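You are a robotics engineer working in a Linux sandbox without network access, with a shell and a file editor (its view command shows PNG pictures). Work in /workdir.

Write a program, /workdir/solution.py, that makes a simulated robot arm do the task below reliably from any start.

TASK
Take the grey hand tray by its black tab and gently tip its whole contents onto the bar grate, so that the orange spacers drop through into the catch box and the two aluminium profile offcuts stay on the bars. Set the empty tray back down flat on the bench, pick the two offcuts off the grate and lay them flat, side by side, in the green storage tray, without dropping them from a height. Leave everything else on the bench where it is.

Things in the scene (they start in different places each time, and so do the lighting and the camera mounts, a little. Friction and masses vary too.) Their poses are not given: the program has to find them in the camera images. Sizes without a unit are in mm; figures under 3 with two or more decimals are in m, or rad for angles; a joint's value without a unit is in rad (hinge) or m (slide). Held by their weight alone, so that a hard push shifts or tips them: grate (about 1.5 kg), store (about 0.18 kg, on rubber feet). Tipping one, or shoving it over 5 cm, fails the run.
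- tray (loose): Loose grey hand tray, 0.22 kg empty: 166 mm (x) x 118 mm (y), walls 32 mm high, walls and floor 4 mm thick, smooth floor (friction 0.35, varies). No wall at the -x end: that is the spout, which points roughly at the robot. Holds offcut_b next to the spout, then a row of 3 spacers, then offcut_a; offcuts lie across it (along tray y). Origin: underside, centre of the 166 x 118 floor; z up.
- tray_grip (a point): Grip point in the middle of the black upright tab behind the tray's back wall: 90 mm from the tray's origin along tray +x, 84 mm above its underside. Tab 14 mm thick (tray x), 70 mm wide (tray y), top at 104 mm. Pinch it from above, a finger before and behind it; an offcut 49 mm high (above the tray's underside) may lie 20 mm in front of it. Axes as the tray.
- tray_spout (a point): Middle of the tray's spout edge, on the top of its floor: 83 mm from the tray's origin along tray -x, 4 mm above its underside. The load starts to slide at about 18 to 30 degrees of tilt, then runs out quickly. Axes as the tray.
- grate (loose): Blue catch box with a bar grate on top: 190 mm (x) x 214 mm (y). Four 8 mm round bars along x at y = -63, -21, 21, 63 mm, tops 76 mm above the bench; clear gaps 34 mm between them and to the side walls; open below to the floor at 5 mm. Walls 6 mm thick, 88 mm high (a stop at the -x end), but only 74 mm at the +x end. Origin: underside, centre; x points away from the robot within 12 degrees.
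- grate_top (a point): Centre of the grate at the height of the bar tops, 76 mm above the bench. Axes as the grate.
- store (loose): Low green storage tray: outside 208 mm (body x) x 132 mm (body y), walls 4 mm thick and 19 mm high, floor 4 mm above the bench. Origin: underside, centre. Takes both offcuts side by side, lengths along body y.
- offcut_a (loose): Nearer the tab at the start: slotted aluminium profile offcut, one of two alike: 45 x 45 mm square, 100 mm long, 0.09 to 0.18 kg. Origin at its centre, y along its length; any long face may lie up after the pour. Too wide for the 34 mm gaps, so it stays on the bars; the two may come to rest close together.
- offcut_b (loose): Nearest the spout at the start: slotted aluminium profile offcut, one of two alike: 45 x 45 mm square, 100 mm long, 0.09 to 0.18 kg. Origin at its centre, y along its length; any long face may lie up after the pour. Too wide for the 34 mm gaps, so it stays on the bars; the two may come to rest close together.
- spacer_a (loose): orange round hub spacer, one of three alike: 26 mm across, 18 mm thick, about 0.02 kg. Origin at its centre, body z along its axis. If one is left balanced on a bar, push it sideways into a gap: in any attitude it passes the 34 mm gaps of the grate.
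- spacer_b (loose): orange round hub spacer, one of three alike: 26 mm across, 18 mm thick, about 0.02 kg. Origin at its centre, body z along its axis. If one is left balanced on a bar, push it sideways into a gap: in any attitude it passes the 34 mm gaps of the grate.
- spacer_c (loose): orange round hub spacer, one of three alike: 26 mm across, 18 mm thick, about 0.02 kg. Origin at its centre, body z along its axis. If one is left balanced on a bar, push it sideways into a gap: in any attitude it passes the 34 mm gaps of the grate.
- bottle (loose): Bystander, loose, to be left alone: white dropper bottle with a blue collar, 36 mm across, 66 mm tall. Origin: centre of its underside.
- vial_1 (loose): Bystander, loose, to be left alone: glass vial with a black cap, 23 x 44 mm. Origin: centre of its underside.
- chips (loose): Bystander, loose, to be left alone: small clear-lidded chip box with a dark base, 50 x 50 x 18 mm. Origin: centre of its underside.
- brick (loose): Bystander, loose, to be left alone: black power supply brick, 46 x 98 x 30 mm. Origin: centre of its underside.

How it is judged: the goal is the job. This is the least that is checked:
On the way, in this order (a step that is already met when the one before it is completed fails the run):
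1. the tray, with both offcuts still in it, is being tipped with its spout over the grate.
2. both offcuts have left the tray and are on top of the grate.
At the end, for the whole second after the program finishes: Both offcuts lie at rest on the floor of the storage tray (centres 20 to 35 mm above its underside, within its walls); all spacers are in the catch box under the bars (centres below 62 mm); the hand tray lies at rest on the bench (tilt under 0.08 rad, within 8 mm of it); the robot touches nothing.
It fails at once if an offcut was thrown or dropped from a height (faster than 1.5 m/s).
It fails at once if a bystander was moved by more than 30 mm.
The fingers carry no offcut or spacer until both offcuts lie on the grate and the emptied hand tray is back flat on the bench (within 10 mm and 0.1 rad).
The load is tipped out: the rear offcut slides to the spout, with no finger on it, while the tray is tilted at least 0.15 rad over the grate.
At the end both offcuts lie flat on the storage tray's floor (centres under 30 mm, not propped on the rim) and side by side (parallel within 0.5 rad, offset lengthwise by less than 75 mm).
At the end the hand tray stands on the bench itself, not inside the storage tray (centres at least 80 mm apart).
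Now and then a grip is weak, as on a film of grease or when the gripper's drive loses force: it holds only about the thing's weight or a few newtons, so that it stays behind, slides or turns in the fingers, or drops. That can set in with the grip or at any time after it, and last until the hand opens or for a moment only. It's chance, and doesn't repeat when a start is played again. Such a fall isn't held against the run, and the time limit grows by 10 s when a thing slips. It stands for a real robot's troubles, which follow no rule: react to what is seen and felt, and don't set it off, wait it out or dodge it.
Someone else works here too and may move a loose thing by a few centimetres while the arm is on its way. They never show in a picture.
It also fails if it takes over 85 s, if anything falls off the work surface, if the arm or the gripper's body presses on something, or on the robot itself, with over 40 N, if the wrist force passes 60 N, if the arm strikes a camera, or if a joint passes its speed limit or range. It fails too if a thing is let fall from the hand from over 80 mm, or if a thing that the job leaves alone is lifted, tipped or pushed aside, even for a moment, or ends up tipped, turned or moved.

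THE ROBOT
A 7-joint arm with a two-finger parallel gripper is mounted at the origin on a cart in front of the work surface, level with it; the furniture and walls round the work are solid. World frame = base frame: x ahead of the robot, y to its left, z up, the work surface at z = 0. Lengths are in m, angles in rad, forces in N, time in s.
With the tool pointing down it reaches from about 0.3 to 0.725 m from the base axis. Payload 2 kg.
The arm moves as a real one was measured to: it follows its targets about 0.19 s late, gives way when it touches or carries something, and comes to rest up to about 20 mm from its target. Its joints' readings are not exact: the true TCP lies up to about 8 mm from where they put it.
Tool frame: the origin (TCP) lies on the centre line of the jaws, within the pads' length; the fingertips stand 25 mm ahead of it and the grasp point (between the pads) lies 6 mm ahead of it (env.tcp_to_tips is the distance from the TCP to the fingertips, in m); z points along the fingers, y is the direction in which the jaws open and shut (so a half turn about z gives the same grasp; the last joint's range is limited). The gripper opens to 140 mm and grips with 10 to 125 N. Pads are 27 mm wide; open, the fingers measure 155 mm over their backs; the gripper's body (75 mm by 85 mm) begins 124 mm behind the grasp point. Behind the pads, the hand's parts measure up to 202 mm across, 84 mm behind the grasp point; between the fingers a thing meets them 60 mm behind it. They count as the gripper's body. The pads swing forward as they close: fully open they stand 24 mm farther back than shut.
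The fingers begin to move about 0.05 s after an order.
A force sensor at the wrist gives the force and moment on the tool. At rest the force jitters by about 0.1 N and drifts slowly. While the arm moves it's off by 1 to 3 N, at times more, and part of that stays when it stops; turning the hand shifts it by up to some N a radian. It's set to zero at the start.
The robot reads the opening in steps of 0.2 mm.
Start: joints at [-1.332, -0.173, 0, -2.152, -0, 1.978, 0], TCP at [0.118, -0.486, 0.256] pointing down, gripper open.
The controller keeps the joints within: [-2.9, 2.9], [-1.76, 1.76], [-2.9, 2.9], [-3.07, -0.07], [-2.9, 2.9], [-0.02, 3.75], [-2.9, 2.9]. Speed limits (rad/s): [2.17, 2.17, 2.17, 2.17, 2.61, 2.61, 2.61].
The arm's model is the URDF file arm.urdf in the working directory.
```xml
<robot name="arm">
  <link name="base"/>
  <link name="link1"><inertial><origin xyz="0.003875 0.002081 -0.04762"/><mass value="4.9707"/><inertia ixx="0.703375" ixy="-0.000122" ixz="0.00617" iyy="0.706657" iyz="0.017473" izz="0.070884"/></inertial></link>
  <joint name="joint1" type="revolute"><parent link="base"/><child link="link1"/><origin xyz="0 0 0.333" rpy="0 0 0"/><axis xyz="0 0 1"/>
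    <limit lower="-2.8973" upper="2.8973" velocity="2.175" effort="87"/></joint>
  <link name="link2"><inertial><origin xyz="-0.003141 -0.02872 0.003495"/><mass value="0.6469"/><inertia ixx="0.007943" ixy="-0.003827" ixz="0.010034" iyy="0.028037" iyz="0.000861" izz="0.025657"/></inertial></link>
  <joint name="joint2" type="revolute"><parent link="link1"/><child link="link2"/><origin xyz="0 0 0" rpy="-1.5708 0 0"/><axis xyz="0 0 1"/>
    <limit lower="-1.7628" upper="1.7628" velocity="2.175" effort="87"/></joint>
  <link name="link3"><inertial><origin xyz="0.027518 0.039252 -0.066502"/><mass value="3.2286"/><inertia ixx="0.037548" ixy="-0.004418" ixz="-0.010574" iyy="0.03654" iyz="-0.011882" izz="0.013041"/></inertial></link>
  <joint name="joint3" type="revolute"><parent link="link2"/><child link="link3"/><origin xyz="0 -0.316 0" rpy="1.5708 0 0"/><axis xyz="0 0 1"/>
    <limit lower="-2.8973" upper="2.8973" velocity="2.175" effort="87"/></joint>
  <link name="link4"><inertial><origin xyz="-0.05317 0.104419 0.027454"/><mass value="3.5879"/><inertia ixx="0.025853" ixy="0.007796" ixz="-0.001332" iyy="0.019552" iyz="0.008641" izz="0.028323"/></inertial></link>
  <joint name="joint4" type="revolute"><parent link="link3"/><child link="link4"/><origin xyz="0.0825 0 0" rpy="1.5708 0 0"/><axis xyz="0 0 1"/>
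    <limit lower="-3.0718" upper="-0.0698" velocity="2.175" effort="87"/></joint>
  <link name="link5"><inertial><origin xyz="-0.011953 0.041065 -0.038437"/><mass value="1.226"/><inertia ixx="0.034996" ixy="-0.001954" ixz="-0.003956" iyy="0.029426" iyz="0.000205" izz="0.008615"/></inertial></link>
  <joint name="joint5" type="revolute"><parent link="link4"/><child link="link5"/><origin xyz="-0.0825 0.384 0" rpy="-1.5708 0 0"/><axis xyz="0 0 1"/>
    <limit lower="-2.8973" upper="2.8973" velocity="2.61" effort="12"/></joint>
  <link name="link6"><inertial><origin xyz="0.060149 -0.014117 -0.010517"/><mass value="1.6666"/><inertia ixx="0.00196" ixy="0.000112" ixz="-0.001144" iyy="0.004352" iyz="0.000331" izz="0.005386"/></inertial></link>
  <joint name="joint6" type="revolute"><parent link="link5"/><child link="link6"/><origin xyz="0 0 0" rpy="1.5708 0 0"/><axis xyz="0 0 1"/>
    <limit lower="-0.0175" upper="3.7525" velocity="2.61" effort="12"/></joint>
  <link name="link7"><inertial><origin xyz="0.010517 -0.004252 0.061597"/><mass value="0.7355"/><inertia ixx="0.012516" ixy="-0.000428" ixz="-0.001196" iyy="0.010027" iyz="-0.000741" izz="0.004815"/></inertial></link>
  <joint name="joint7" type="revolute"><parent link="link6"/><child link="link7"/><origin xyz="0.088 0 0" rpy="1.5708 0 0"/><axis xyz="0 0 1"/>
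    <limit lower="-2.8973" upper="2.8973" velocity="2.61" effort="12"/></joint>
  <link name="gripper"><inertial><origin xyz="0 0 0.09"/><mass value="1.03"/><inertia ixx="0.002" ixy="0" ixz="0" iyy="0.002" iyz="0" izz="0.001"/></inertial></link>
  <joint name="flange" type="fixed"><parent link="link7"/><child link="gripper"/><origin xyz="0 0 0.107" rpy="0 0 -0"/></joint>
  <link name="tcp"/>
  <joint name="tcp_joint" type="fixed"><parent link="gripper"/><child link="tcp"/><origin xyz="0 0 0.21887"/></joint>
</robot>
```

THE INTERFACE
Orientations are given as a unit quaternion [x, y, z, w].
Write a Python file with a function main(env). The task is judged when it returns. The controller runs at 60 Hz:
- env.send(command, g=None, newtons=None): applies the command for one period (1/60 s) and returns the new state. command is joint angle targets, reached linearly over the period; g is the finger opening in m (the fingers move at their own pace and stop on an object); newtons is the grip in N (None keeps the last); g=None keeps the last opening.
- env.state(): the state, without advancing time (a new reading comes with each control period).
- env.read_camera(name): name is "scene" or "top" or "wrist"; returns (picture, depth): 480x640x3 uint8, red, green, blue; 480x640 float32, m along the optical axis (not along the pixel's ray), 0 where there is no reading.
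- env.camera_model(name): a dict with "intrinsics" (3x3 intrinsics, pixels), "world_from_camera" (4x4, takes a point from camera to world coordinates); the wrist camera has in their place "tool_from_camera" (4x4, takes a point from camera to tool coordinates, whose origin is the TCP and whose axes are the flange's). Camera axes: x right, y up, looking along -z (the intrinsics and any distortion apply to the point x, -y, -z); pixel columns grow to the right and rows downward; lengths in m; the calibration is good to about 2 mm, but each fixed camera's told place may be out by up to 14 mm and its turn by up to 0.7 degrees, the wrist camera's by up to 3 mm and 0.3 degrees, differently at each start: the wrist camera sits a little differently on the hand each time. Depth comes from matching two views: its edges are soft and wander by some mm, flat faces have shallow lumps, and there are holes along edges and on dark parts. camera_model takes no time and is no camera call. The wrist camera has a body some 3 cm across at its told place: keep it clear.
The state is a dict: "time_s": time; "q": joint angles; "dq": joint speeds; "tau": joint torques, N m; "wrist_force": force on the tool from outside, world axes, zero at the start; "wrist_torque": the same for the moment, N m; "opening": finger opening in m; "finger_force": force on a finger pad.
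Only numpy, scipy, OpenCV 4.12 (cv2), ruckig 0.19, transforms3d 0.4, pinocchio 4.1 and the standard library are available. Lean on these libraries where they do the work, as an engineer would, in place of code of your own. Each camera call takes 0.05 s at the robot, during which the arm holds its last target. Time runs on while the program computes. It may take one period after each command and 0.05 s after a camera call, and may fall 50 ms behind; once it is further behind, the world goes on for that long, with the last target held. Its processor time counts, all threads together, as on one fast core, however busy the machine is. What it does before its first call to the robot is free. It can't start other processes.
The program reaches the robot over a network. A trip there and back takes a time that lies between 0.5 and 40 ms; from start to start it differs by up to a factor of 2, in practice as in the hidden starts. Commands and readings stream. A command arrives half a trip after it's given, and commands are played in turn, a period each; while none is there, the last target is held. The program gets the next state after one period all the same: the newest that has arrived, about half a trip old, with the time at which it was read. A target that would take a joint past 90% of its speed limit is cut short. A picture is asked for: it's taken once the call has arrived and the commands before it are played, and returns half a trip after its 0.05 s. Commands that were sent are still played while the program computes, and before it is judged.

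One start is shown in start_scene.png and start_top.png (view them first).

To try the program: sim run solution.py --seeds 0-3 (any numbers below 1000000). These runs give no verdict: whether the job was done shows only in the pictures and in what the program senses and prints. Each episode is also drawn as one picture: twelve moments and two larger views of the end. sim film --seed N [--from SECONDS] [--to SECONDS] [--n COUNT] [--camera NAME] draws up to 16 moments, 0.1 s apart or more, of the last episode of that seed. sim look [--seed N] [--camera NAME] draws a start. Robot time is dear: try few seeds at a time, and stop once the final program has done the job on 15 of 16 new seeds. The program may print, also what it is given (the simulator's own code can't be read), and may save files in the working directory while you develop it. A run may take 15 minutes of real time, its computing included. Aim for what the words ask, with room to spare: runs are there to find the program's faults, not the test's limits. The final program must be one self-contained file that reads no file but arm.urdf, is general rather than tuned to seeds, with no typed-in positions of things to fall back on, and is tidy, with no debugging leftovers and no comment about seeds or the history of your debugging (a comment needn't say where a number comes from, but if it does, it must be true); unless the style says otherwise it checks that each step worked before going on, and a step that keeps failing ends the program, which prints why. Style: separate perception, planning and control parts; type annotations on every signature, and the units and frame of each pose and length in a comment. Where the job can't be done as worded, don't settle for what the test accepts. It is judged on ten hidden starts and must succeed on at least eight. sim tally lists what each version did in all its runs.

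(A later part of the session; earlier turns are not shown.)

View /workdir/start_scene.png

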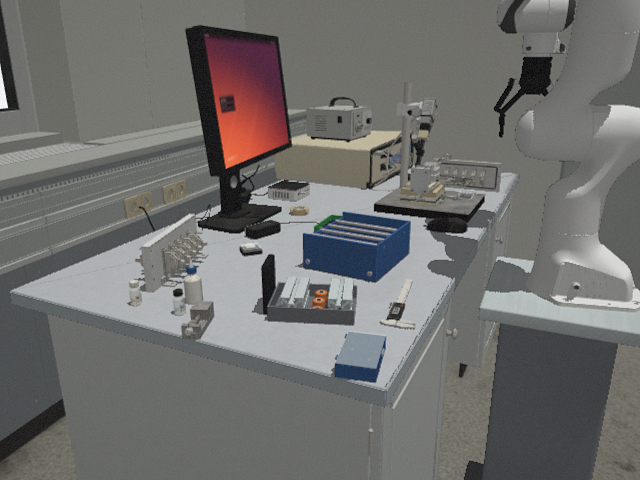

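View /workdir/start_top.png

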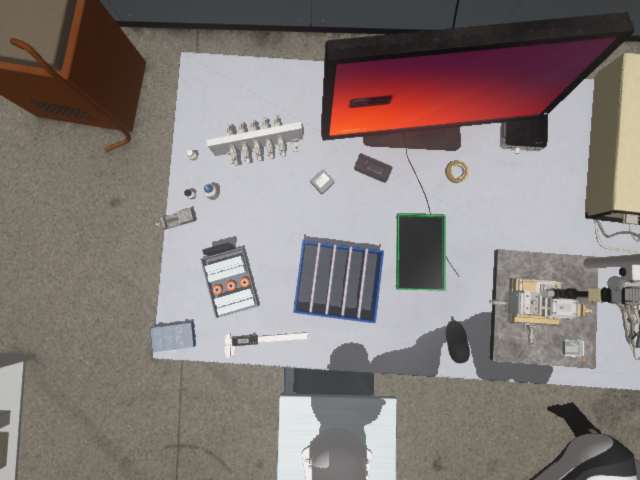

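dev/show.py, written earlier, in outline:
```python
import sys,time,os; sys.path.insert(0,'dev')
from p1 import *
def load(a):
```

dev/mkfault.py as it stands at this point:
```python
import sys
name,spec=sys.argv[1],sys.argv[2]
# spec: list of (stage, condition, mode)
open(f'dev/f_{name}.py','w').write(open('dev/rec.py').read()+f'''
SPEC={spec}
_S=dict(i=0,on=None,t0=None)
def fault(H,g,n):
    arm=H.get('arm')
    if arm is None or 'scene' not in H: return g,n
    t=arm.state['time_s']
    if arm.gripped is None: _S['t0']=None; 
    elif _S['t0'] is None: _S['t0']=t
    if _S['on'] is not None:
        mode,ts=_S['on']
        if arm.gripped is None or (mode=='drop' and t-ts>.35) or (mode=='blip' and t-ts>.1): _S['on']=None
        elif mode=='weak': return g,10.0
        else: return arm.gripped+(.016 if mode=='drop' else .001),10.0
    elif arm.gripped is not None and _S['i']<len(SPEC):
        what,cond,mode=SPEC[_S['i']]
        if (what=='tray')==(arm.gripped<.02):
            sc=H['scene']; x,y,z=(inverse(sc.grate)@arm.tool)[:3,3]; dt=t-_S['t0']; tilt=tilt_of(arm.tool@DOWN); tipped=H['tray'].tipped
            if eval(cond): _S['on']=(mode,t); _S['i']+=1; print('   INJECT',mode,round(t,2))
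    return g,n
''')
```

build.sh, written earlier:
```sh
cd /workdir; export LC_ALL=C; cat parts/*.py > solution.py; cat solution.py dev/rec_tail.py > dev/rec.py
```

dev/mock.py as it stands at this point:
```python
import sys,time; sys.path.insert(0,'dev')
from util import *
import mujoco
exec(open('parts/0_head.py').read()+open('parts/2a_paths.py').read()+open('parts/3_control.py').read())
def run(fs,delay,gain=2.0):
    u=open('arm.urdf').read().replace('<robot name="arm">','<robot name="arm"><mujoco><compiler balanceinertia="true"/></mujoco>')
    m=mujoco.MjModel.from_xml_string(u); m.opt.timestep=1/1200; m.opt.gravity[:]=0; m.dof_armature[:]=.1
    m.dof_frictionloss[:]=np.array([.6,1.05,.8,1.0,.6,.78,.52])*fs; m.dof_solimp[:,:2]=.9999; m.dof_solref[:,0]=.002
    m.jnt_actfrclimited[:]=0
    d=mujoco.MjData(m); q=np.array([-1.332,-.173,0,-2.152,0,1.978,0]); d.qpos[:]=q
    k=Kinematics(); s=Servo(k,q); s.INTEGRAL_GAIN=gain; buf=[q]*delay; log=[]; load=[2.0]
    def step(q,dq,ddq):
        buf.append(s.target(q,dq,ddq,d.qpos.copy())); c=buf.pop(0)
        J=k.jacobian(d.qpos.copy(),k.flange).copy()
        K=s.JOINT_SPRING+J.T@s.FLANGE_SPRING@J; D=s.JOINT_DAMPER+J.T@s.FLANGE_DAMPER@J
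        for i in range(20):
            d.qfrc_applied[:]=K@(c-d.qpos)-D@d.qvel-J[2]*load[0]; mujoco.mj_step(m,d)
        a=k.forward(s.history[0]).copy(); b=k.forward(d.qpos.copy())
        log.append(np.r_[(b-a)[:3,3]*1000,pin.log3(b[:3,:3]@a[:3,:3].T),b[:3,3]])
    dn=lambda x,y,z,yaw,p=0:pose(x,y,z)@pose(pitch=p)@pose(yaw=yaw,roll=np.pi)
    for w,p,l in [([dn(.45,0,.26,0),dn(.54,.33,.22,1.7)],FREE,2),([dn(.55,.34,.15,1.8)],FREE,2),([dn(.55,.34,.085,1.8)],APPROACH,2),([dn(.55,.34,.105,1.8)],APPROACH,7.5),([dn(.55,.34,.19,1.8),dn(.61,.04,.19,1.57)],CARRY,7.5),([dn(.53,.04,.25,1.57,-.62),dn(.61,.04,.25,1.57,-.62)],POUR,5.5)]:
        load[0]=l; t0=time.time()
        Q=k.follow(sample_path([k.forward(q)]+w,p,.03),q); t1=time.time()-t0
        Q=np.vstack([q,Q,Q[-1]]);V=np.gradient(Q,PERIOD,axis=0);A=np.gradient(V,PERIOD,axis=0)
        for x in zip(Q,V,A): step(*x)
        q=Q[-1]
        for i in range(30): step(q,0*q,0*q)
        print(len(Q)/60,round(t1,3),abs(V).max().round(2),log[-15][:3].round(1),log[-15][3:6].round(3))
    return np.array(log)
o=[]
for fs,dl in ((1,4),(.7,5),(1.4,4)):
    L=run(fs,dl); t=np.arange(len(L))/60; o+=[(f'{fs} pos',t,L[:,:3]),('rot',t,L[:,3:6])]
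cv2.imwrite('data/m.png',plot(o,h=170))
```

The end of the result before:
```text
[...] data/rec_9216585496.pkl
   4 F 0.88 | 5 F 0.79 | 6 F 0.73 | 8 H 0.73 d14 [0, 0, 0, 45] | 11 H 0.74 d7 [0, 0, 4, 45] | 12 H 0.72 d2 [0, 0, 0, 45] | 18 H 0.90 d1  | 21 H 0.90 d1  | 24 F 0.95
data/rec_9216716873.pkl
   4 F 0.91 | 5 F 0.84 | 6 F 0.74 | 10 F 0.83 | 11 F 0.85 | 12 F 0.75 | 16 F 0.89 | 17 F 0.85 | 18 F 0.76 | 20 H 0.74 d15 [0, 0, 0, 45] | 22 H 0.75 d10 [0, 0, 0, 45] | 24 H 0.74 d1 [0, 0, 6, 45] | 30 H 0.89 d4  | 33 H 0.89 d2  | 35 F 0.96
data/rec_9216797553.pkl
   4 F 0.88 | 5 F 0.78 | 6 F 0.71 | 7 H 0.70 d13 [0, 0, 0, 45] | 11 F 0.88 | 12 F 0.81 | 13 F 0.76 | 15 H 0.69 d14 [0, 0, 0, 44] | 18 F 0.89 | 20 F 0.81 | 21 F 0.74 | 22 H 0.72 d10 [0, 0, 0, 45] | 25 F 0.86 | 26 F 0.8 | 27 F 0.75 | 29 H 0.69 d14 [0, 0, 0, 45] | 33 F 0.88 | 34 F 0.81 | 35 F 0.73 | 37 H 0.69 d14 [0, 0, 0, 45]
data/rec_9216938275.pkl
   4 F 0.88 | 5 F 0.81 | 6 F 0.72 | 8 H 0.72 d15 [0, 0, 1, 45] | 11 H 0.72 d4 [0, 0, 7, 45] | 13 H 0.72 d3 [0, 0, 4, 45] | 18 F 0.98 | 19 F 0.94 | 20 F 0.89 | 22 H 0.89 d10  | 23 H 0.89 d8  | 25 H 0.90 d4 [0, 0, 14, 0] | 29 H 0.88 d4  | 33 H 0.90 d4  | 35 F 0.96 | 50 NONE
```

```bash
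cd /workdir; python dev/show.py 9216938275 "range(5,21)" | cut -c1-150
```

View /workdir/data/m.png

```text
5 12.8 tray [ 0.5102  0.0232  0.0994 -0.006  -0.1949 -0.0895] 0.87 inhand [-0.0016  0.0021  0.0003  0.0065  0.0075 -0.0024] grate [ 0.4622  0.0288 -0.
6 17.5 tray [ 0.5376  0.0232  0.1225 -0.0233 -0.5097 -0.0605] 0.0 inhand  grate [ 0.4625  0.0279 -0.0871]
     off [ 0.3923  0.0337  0.104  -0.0028  0.3672 -0.0894]
7 19.1 tray [ 0.5259  0.0229  0.0756 -0.0018 -0.0002 -0.0593] 0.92 inhand [ 0.0005 -0.0007 -0.0607  0.0022  0.0037 -0.0073] grate [ 0.4627  0.0286 -0.
     off [ 0.3918  0.0332  0.1044  0.0021  0.3843 -0.0873]
8 20.2 tray [ 0.5262  0.0231  0.0755 -0.0035  0.0003 -0.0604] 0.92 inhand [-0.0003 -0.0034  0.0003 -0.0011  0.0034 -0.01  ] grate [ 0.4629  0.0286 -0.
     off [ 0.4262  0.0301  0.1003 -0.0004 -0.0959 -0.1026]
9 21.7 tray [ 0.5238  0.024   0.0957 -0.0005 -0.0105 -0.0557] 0.94 inhand [-0.0006  0.0011 -0.0004  0.0066 -0.0007 -0.0035] grate [ 0.463   0.0285 -0.
10 23.2 tray [ 0.5639  0.019   0.1375 -0.0008  0.0036 -0.0875] 0.94 inhand [-0.0012  0.0019 -0.0008  0.0057 -0.0042  0.0013] grate [ 0.4633  0.0284 -0
     off [ 0.3926  0.0339  0.1042 -0.0009  0.3646 -0.0917]
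11 24.6 tray [ 0.5614  0.0166  0.1004 -0.0079 -0.1956 -0.0959] 0.93 inhand [-0.0008  0.0019 -0.0005  0.0059  0.0048  0.002 ] grate [ 0.4617  0.0295 -0
12 29.3 tray [ 0.6004  0.0157  0.1884 -0.01   -0.6366 -0.0906] 0.97 inhand [-0.0013  0.0033 -0.0021  0.0113  0.0044  0.0079] grate [ 0.4647  0.0317 -0
13 32.5 tray [0.4896 0.2985 0.0221 0.0151 0.0079 0.2799] 0.97 inhand [-0.0001  0.0016  0.0028 -0.0074 -0.0159 -0.0044] grate 
14 35.5 tray [ 0.4894  0.2973 -0.0001 -0.0014  0.0004  0.2753] 0.94 inhand [-0.0016  0.0017 -0.0617 -0.0039 -0.0032 -0.0045] grate 
15 38.2 tray [ 0.4912  0.2951 -0.0002 -0.0039 -0.0012  0.2729] 0.97 inhand [-0.2503 -0.1788 -0.1275  0.0069 -0.0005  1.9447] grate [ 0.4611  0.0289 -0
     off [ 0.4416  0.0359  0.0978  0.0015  0.0095 -0.0752]
     off [ 0.3906  0.0336  0.1044  0.0032  0.391  -0.0776]
16 39.5 tray [ 0.492   0.2939 -0.      0.0039 -0.0022  0.2763] 0.0 inhand  grate [ 0.4619  0.0267 -0.0861]
     off [ 0.4423  0.0337  0.0977  0.0012  0.0016 -0.0714]
     off [ 0.3911  0.0293  0.1042  0.0031  0.3909 -0.0746]
17 44.0 tray [ 0.4908  0.2952 -0.0001  0.001  -0.0006  0.2729] 0.97 inhand [-0.2532 -0.1818 -0.1278  0.0021  0.0001  1.9258] grate [ 0.4611  0.0291 -0
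     off [ 0.4469  0.0362  0.0979  0.0004  0.0043 -0.0938]
     off [ 0.3964  0.0349  0.1032  0.0022  0.3096 -0.0846]
18 45.3 tray [ 0.492   0.2947 -0.     -0.003  -0.0019  0.2781] 0.0 inhand  grate [ 0.461   0.0273 -0.0926]
     off [ 0.4474  0.0346  0.0978  0.0005  0.001  -0.0832]
     off [ 0.3968  0.0333  0.1033  0.0034  0.3137 -0.079 ]
19 50.0 tray [ 0.489   0.2975 -0.     -0.0037  0.0019  0.276 ] 0.0 inhand  grate [ 0.4645  0.0292 -0.0843]
20 52.3 tray [ 0.489   0.2975 -0.     -0.0037  0.0019  0.276 ] 0.0 inhand  grate [ 0.4641  0.0288 -0.0961]
     off [ 0.6078 -0.2177  0.0264 -0.0016  0.0016  0.0107]
```

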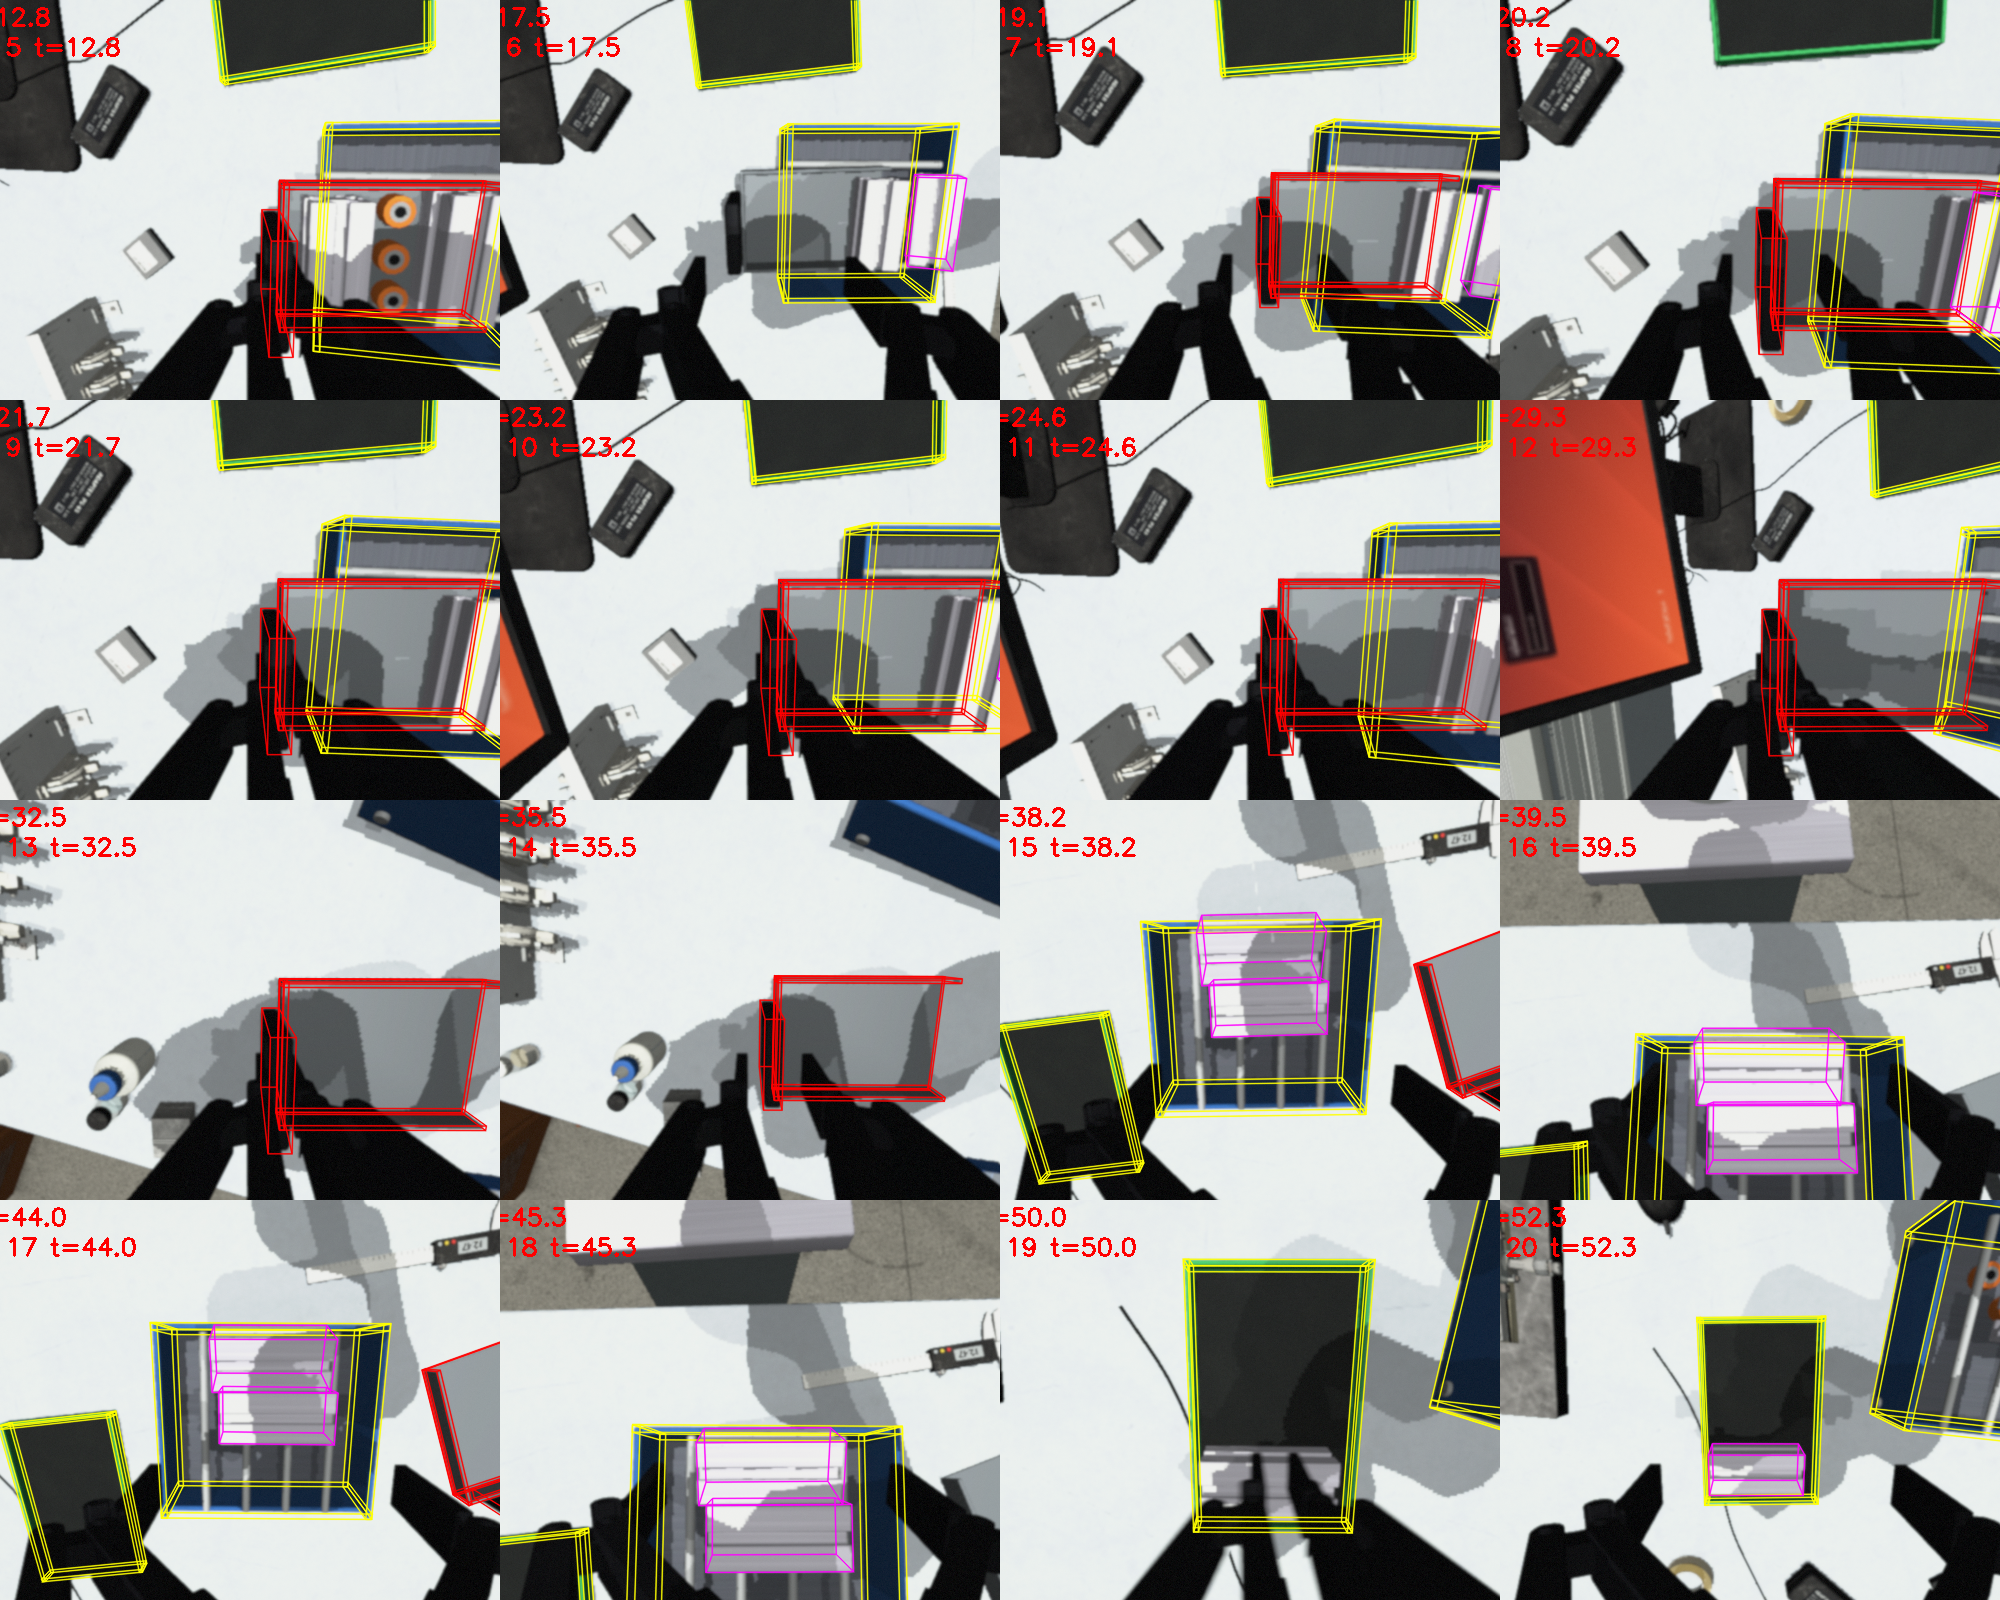

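```bash
cd /workdir; cat > dev/t5.py <<'E'
import sys; sys.path.insert(0,'dev')
from show import *
for f in sorted(glob.glob('data/rec_*'),key=os.path.getmtime)[int(sys.argv[1]):]:
  R=load(f); S=[s for s in R['shots'][1:] if s['st']['opening']>.139]
  if not S: continue
  s=S[0]; v=view(R,s); g,st,tr=s['known']; G=locate_grate(v,g)
  print(f[9:19],[(sp(inverse(G)@o)*[1e3,1e3,1e3,57,57,57]).round().astype(int).tolist() for o in sorted(find_offcuts(v,G,st,tr),key=lambda o:o[0,3])],len(stranded_spacers(v,G)),end=' ')
  s=S[-2]; v=view(R,s); g,st,tr=s['known']; St=locate_store(v,st)
  if St is not None: print('store',[(sp(inverse(St)@o)*[1e3,1e3,1e3,57,57,57]).round().astype(int)[[0,1,2,5]].tolist() for o in find_offcuts(v,g,St,tr)])
E
python dev/t5.py 0; sh dev/build.sh
python dev/mkfault.py b "[('tray','y<0.01','drop'),('off','y<-0.19','drop')]"
python dev/mkfault.py e "[('tray','z>0.18','drop')]"
python dev/mkfault.py f "[('tray','y<0.14','drop')]"
i=34; for f in b e f; do sim run dev/f_$f.py --seeds $i ; i=$((i+1)); done
```

```text
9215808377 [[-68, 0, 98, 0, 0, 0], [1, -7, 99, 0, 0, 0]] 0 store [[-35, -2, 27, 0], [36, -2, 27, 0]]
9215913033 [[-68, 1, 98, 0, 0, 0], [1, -1, 98, 0, 0, 0]] 0 store [[-34, -2, 27, 0], [36, -3, 27, 0]]
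9215920086 [[-60, -18, 98, 0, 0, 0], [9, -20, 98, 0, 0, 1]] 0 store [[-36, -2, 27, 0], [35, -4, 27, 0]]
9215921366 [[-67, 2, 98, 0, 0, -1], [1, -1, 98, 0, 0, -1]] 0 store [[-35, -1, 27, 0], [36, 2, 27, -1]]
9216578847 [[-93, 3, 115, -7, 25, -16], [-74, 1, 106, 0, 26, 0], [0, -1, 99, 0, 0, 0]] 0 store [[-32, 2, 27, 4], [35, 2, 27, -1]]
9216583914 [[-72, -1, 104, 0, 24, 0], [-4, -4, 98, 0, 0, 0]] 0 store [[-31, 1, 26, 1], [37, 1, 26, -1]]
9216584079 [[-71, -2, 104, 0, 23, 0], [1, -2, 98, 0, 1, -1]] 0 store [[-33, 0, 26, 1], [35, 0, 27, 0]]
9216585496 [[-67, -5, 99, 0, 0, -1], [-4, -6, 99, 0, 0, 0]] 0 store [[-34, 0, 27, 0], [35, 0, 27, 0]]
9216716873 [[-76, 0, 106, -1, 27, -2], [-73, -1, 105, 0, 27, 0], [0, -5, 98, 0, 0, 0]] 0 store [[-32, 0, 26, 0], [37, 1, 27, 0]]
9216938275 [[-71, -2, 104, 0, 22, 1], [-20, 5, 98, 0, 1, 1]] 0 store [[-13, 0, 26, 0], [57, -5, 26, 0]]
seed 34: ran (54.15 s, 1.07 s of it while the program computed)
  peaks (forces smoothed over 0.04 s; joint_speed as a share of its limit): {'wrist_N': 10.06, 'joint_speed': 0.58}
  printed:
      7.2 s  holding the tray
       INJECT drop 9.03
     10.0 s  emptying the tray: the tray is not where the hand should hold it
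     15.7 s  holding the tray
     24.9 s  the tray is empty
     30.3 s  the empty tray is back on the bench
       INJECT drop 36.5
     37.2 s  storing an offcut: it slipped from the fingers
     50.7 s  both offcuts lie in the store
     52.3 s  done
    /workdir/data/rec_9217403806.pkl
seed 34 drawn, picture: /workdir/pics/film_19_34.png
1 run
seed 35: ran (70.72 s, 1.73 s of it while the program computed)
  peaks (forces smoothed over 0.04 s; joint_speed as a share of its limit): {'wrist_N': 9.84, 'joint_speed': 0.55}; upsets: ['grate was moved 22 mm at 1.3 s']
  printed:
      7.2 s  holding the tray
       INJECT drop 7.99
      8.3 s  emptying the tray: the grip on the tab is weak
      9.9 s  recovering: it slipped from the fingers
     15.1 s  holding the tray
     25.4 s  the tray is empty
     30.8 s  the empty tray is back on the bench
     46.4 s  storing an offcut: no offcut with room for the fingers is in sight
     51.7 s  storing an offcut: no offcut with room for the fingers is in sight
     57.0 s  storing an offcut: no offcut with room for the fingers is in sight
     62.3 s  storing an offcut: no offcut with room for the fingers is in sight
     67.6 s  storing an offcut: no offcut with room for the fingers is in sight
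    Stopped: storing an offcut failed 5 times
    /workdir/data/rec_9217533592.pkl
seed 35 drawn, picture: /workdir/pics/film_20_35.png
1 run
seed 36: ran (64.7 s, 1.34 s of it while the program computed)
  peaks (forces smoothed over 0.04 s; joint_speed as a share of its limit): {'wrist_N': 9.65, 'joint_speed': 0.57}
  printed:
      7.8 s  holding the tray
       INJECT drop 9.22
     10.6 s  emptying the tray: the tray is not where the hand should hold it
     15.6 s  emptying the tray: the grip on the tab is weak
     22.5 s  holding the tray
     31.7 s  the tray is empty
     37.1 s  the empty tray is back on the bench
     60.8 s  both offcuts lie in the store
     62.6 s  done
    /workdir/data/rec_9217646990.pkl
seed 36 drawn, picture: /workdir/pics/film_21_36.png
1 run
```

```bash
cd /workdir; python dev/show.py 9217533592 "range(3,19)" | cut -c1-150; sim film --seed 5 --from 13.0 --to 16.0 --n 16 --camera wrist
```

View /workdir/data/m.png

```text
3 7.2 tray [ 0.4885  0.3267  0.0194 -0.0001 -0.0068  0.0761] 0.87 inhand [ 0.0008  0.002   0.0011  0.0056 -0.0022 -0.0004] grate 
4 11.3 tray [ 0.4791  0.3186  0.1096 -0.0031  0.0997  0.0874] 0.0 inhand  grate [0.4718 0.0025 0.1577]
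5 12.5 tray [ 0.4791  0.3107 -0.0001 -0.0008  0.0024  0.0939] 0.92 inhand [ 0.0011 -0.0053 -0.0609  0.0016 -0.0032  0.0013] grate 
6 13.6 tray [ 0.4789  0.3108 -0.0001 -0.0022  0.0014  0.0949] 0.93 inhand [-0.0003  0.0007  0.0016 -0.0017 -0.0001 -0.0019] grate 
7 15.1 tray [ 0.4785  0.3103  0.0199 -0.0008 -0.004   0.0989] 0.94 inhand [-0.0004  0.0022  0.0011  0.0016 -0.0021  0.0032] grate 
8 17.9 tray [ 0.5226  0.0073  0.1044  0.0021 -0.0044  0.1613] 0.93 inhand [-0.0004  0.0018  0.001   0.0072 -0.005   0.0027] grate [0.4753 0.0013 0.162
9 19.8 tray [ 0.5203  0.0091  0.1002 -0.0065 -0.1969  0.1657] 0.95 inhand [-0.0009  0.0022  0.001   0.0002  0.0044  0.0083] grate [0.4752 0.0022 0.165
10 25.4 tray [ 0.6089  0.0237  0.1869 -0.0059 -0.6367  0.1665] 0.97 inhand [-0.0006  0.0027  0.001   0.0041  0.0055  0.0083] grate [0.4769 0.004  0.16
11 28.4 tray [0.4965 0.3276 0.0191 0.0098 0.0066 0.0704] 0.97 inhand [-0.0006  0.0024  0.0022 -0.0018 -0.0117  0.0049] grate 
12 30.8 tray [ 0.4953  0.328  -0.0001 -0.0014  0.0006  0.0714] 0.96 inhand [-0.0025  0.0033 -0.0591 -0.0006 -0.0016  0.0014] grate 
13 33.2 tray [ 0.4952  0.326  -0.0001 -0.0011 -0.0007  0.0694] 0.99 inhand [-0.3195 -0.1222 -0.1282  0.005   0.0017  1.4796] grate [0.4763 0.0018 0.16
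     off [ 0.4097 -0.0111  0.0981  0.      0.0093  0.1656]
14 34.4 tray [ 0.4969  0.3266 -0.0001  0.0123  0.0045  0.0789] 0.0 inhand  grate [0.4765 0.0023 0.1679]
     off [ 0.4119 -0.0109  0.098  -0.002   0.0041  0.1631]
15 38.5 tray [ 0.495   0.3284 -0.0001 -0.0027  0.0006  0.0704] 0.0 inhand  grate [0.4767 0.0016 0.1668]
     off [ 0.535  -0.2678  0.0694  0.0034 -0.011   0.0953]
16 42.2 tray [ 0.495   0.3284 -0.0001 -0.0027  0.0006  0.0704] 0.0 inhand  grate [0.4772 0.001  0.1629]
     off [ 0.5339 -0.2657  0.0265 -0.004   0.0039  0.0881]
17 43.8 tray [ 0.4882  0.3254 -0.0001  0.0028  0.0007  0.0624] 0.97 inhand [-0.3212 -0.1133 -0.1284 -0.0104  0.0022  1.4647] grate [0.4765 0.002  0.16
     off [ 0.5337 -0.2658  0.0266 -0.0017  0.0058  0.0769]
18 45.1 tray [ 0.5057  0.3254  0.0004 -0.0346  0.0005  0.0701] 0.0 inhand  grate [0.4764 0.0009 0.1615]
     off [ 0.5332 -0.2664  0.0265  0.0016  0.0087  0.0793]
picture: /workdir/pics/part_1_5.png
```

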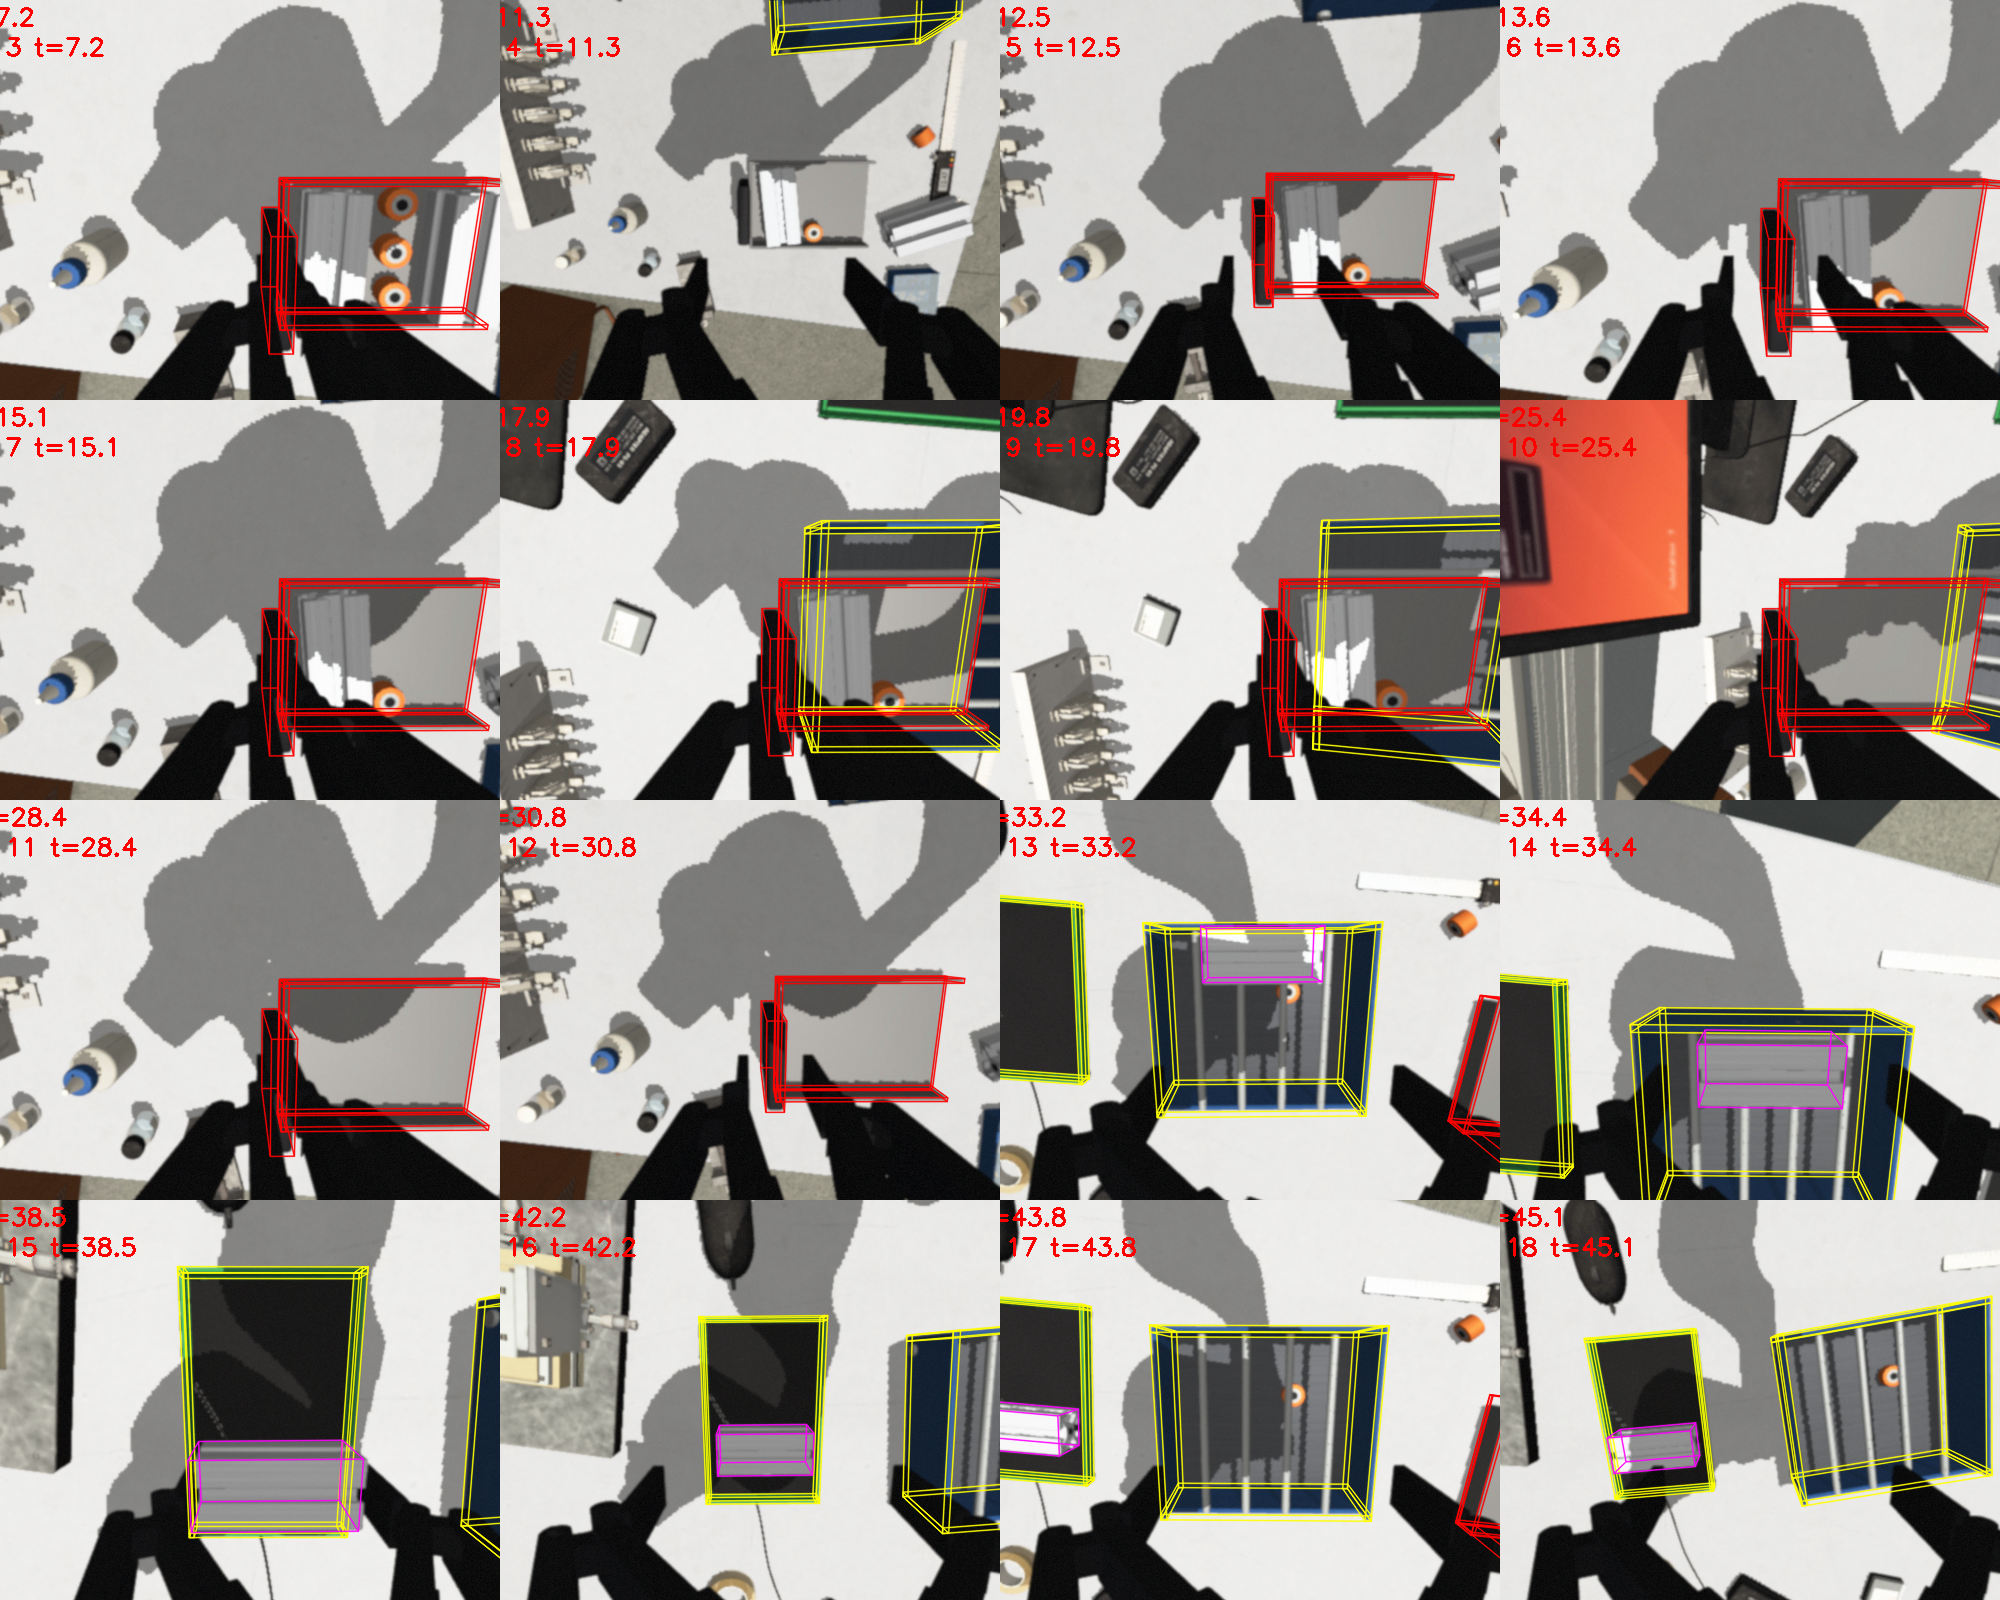

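View /workdir/pics/part_1_5.png

```bash
cd /workdir; cat > dev/pour.py <<'E'
import sys; sys.path.insert(0,'dev')
import mujoco, numpy as np
exec(open('parts/0_head.py').read()+open('parts/2a_paths.py').read())
def model(rng,mu_t,mu_b):
    G=lambda p,s,x='':f'<geom type="box" pos="{p[0]} {p[1]} {p[2]}" size="{s[0]} {s[1]} {s[2]}" {x}/>'
    tf=f'friction="{mu_t} .005 .0001" priority="2"'; bf=f'friction="{mu_b} .005 .0001" priority="1"'
    x='<mujoco><option timestep=".001" cone="elliptic" impratio="10" noslip_iterations="2"/><default><geom solref=".004 1" friction=".6 .005 .0001"/></default><worldbody><geom type="plane" size="1 1 1"/>'
    x+=G((0,0,.0025),(.095,.107,.0025))+G((-.092,0,.044),(.003,.107,.044),bf)+G((.092,0,.037),(.003,.107,.037),bf)+G((0,.104,.044),(.095,.003,.044),bf)+G((0,-.104,.044),(.095,.003,.044),bf)
    for y in(-.063,-.021,.021,.063): x+=f'<geom type="capsule" size=".004" fromto="-.091 {y} .072 .091 {y} .072" {bf}/>'
    x+='<body name="m" mocap="true"/><body name="t"><freejoint/>'+G((.083,0,.002),(.083,.059,.002),tf+' mass=".11"')+G((.083,.057,.018),(.083,.002,.014),tf+' mass=".025"')+G((.083,-.057,.018),(.083,.002,.014),tf+' mass=".025"')+G((.164,0,.018),(.002,.055,.014),tf+' mass=".02"')+G((.173,0,.052),(.007,.035,.052),tf+' mass=".04"')+'</body>'
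    for i in range(2): x+='<body><freejoint/>'+G((0,0,0),(.0225,.05,.0225),f'mass="{rng.uniform(.09,.18)}"')+'</body>'
    for i in range(3): x+='<body><freejoint/><geom type="cylinder" size=".013 .009" mass=".02"/></body>'
    x+='</worldbody><equality><weld body1="m" body2="t" solref=".01 1"/></equality></mujoco>'
    return mujoco.MjModel.from_xml_string(x)
def quat(T): return np.roll(Rotation.from_matrix(T[:3,:3]).as_quat(),1)
def setup(rng,T,mu_t,mu_b):
    m=model(rng,mu_t,mu_b); d=mujoco.MjData(m); u=rng.uniform
    loc=[pose(),pose(u(.026,.032),u(-.003,.003),.0266),pose(u(.120,.130),u(-.003,.003),.0266)]+[pose(u(.070,.082),y+u(-.003,.003),.0131) for y in(-.036,0,.036)]
    for i,l in enumerate(loc): X=T@l; d.qpos[7*i:7*i+7]=np.r_[X[:3,3],quat(X)]
    d.mocap_pos[0]=T[:3,3]; d.mocap_quat[0]=quat(T); mujoco.mj_step(m,d,50); return m,d
def trial(strategy,seed):
    rng=np.random.default_rng(seed); mu_t=np.tan(np.radians(rng.uniform(17,30))); mu_b=rng.uniform(.3,1.0); E=pose(rng.normal()*.003,rng.normal()*.004,rng.normal()*.0015,rng.normal()*.015)
    P=lambda x,z,t:E@pose(x/1e3,0,.076+z/1e3,pitch=-t)
    S=dict(T=None,v=0,t=0)
    def go(ws,pace,until=None):
        if S['T'] is None: S['T']=ws[0]; S['m'],S['d']=setup(rng,ws[0],mu_t,mu_b); S['a0']=rear(); return
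        m,d=S['m'],S['d']
        for T in sample_path([S['T']]+ws,pace,.005):
            A=S['T']; d.mocap_quat[0]=quat(T)
            for k in range(1,5): d.mocap_pos[0]=A[:3,3]+(T-A)[:3,3]*k/4; mujoco.mj_step(m,d,4)
            S['T']=T; S['t']+=1/60; S['v']=max(S['v'],np.linalg.norm(d.qvel[6:9]),np.linalg.norm(d.qvel[12:15]))
    def rear(): return (inverse(S['T'])@np.r_[S['d'].qpos[14:17],1])[0]
    def moved(): mujoco.mj_step(S['m'],S['d'],250); S['t']+=.25; return S['a0']-rear()>.012
    strategy(go,P,moved); d=S['d']; mujoco.mj_step(S['m'],d,500)
    b,a=d.qpos[7:14],d.qpos[14:21]; ang=lambda q:abs(np.degrees(2*np.arctan2(q[5],q[3])))
    flat=lambda q:abs(q[2]-.0985)<.002
    return dict(off=min(a[2],b[2])<.09,prop=not(flat(a) and flat(b)),roll_b=ang(b)>45,roll_a=ang(a)>45,stuck=any(d.qpos[7*i+2]>.062 for i in(3,4,5)),xb=b[0]*1e3,xa=a[0]*1e3,v=S['v'],t=S['t'])
def fixed(x0,x1,z,t1=.63,mid=10):
    def f(go,P,moved):
        go([P(x0,z+3,.2)],POUR); go([P(x0,z,.23),P(x0+mid,z,t1-.06),P(x1,z,t1)],POUR); go([P(x1+10,62,t1)],APPROACH)
    return f
def adaptive(x0,x1,z,step=.05,extra=.08):
    def f(go,P,moved):
        go([P(x0,z+3,.2)],POUR); t=.25
        while t<.65:
            t+=step; go([P(x0,z,t)],POUR)
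            if moved(): break
        go([P(x1,z,t+extra)],POUR); go([P(x1+10,62,t+extra+.05)],APPROACH)
    return f
def job(a): return trial(eval(a[0]),a[1])
if __name__=='__main__':
    from multiprocessing import Pool
    with Pool(4) as p:
      for s in sys.argv[1:]:
        r=p.map(job,[(s,i) for i in range(80)]); g=lambda k:np.array([x[k] for x in r])
        print(s.ljust(28),{k:int(g(k).sum()) for k in('off','prop','roll_b','roll_a','stuck')},{k:np.percentile(g(k),[0,50,100]).round(2 if k=='v' else 0).tolist() for k in('xb','xa','v','t')},flush=True)
E
time OMP_NUM_THREADS=1 python dev/pour.py "fixed(-30,58,5)" "fixed(-12,70,5)" "fixed(-12,70,2)" "fixed(-20,70,2,.6,25)" "adaptive(-30,70,5)" "adaptive(-20,70,3)" "adaptive(-12,75,3)"
```

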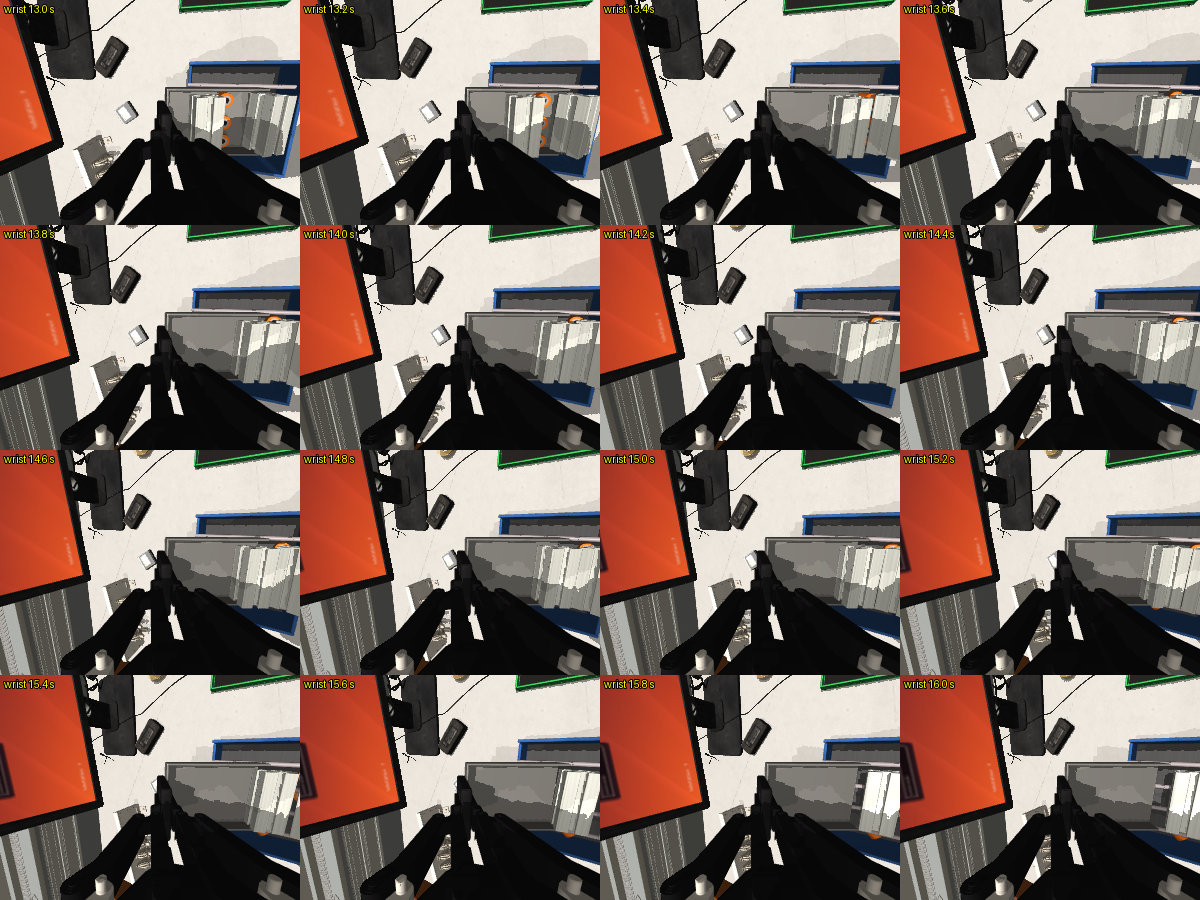

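```text
fixed(-30,58,5)              {'off': 0, 'prop': 15, 'roll_b': 29, 'roll_a': 40, 'stuck': 0} {'xb': [-67.0, -26.0, 1.0], 'xa': [3.0, 27.0, 55.0], 'v': [0.25, 0.34, 0.71], 't': [5.0, 5.0, 5.0]}
fixed(-12,70,5)              {'off': 0, 'prop': 7, 'roll_b': 28, 'roll_a': 45, 'stuck': 0} {'xb': [-66.0, -8.0, 19.0], 'xa': [1.0, 41.0, 60.0], 'v': [0.22, 0.37, 0.68], 't': [5.0, 5.0, 5.0]}
fixed(-12,70,2)              {'off': 0, 'prop': 12, 'roll_b': 1, 'roll_a': 74, 'stuck': 0} {'xb': [-38.0, 1.0, 21.0], 'xa': [30.0, 49.0, 71.0], 'v': [0.21, 0.57, 0.8], 't': [5.0, 5.0, 5.0]}
fixed(-20,70,2,.6,25)        {'off': 0, 'prop': 37, 'roll_b': 0, 'roll_a': 77, 'stuck': 0} {'xb': [-32.0, 7.0, 32.0], 'xa': [32.0, 53.0, 71.0], 'v': [0.17, 0.27, 0.78], 't': [5.0, 5.0, 5.0]}
adaptive(-30,70,5)           {'off': 0, 'prop': 20, 'roll_b': 37, 'roll_a': 0, 'stuck': 0} {'xb': [-69.0, -34.0, -14.0], 'xa': [-0.0, 29.0, 58.0], 'v': [0.15, 0.22, 0.41], 't': [6.0, 8.0, 10.0]}
adaptive(-20,70,3)           {'off': 0, 'prop': 24, 'roll_b': 8, 'roll_a': 31, 'stuck': 0} {'xb': [-66.0, -15.0, -1.0], 'xa': [6.0, 45.0, 65.0], 'v': [0.11, 0.23, 0.38], 't': [6.0, 8.0, 10.0]}
adaptive(-12,75,3)           {'off': 0, 'prop': 24, 'roll_b': 8, 'roll_a': 48, 'stuck': 0} {'xb': [-58.0, -7.0, 7.0], 'xa': [14.0, 47.0, 63.0], 'v': [0.11, 0.25, 0.48], 't': [6.0, 8.0, 10.0]}

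real	2m28.751s
user	9m35.260s
sys	0m0.222s
```

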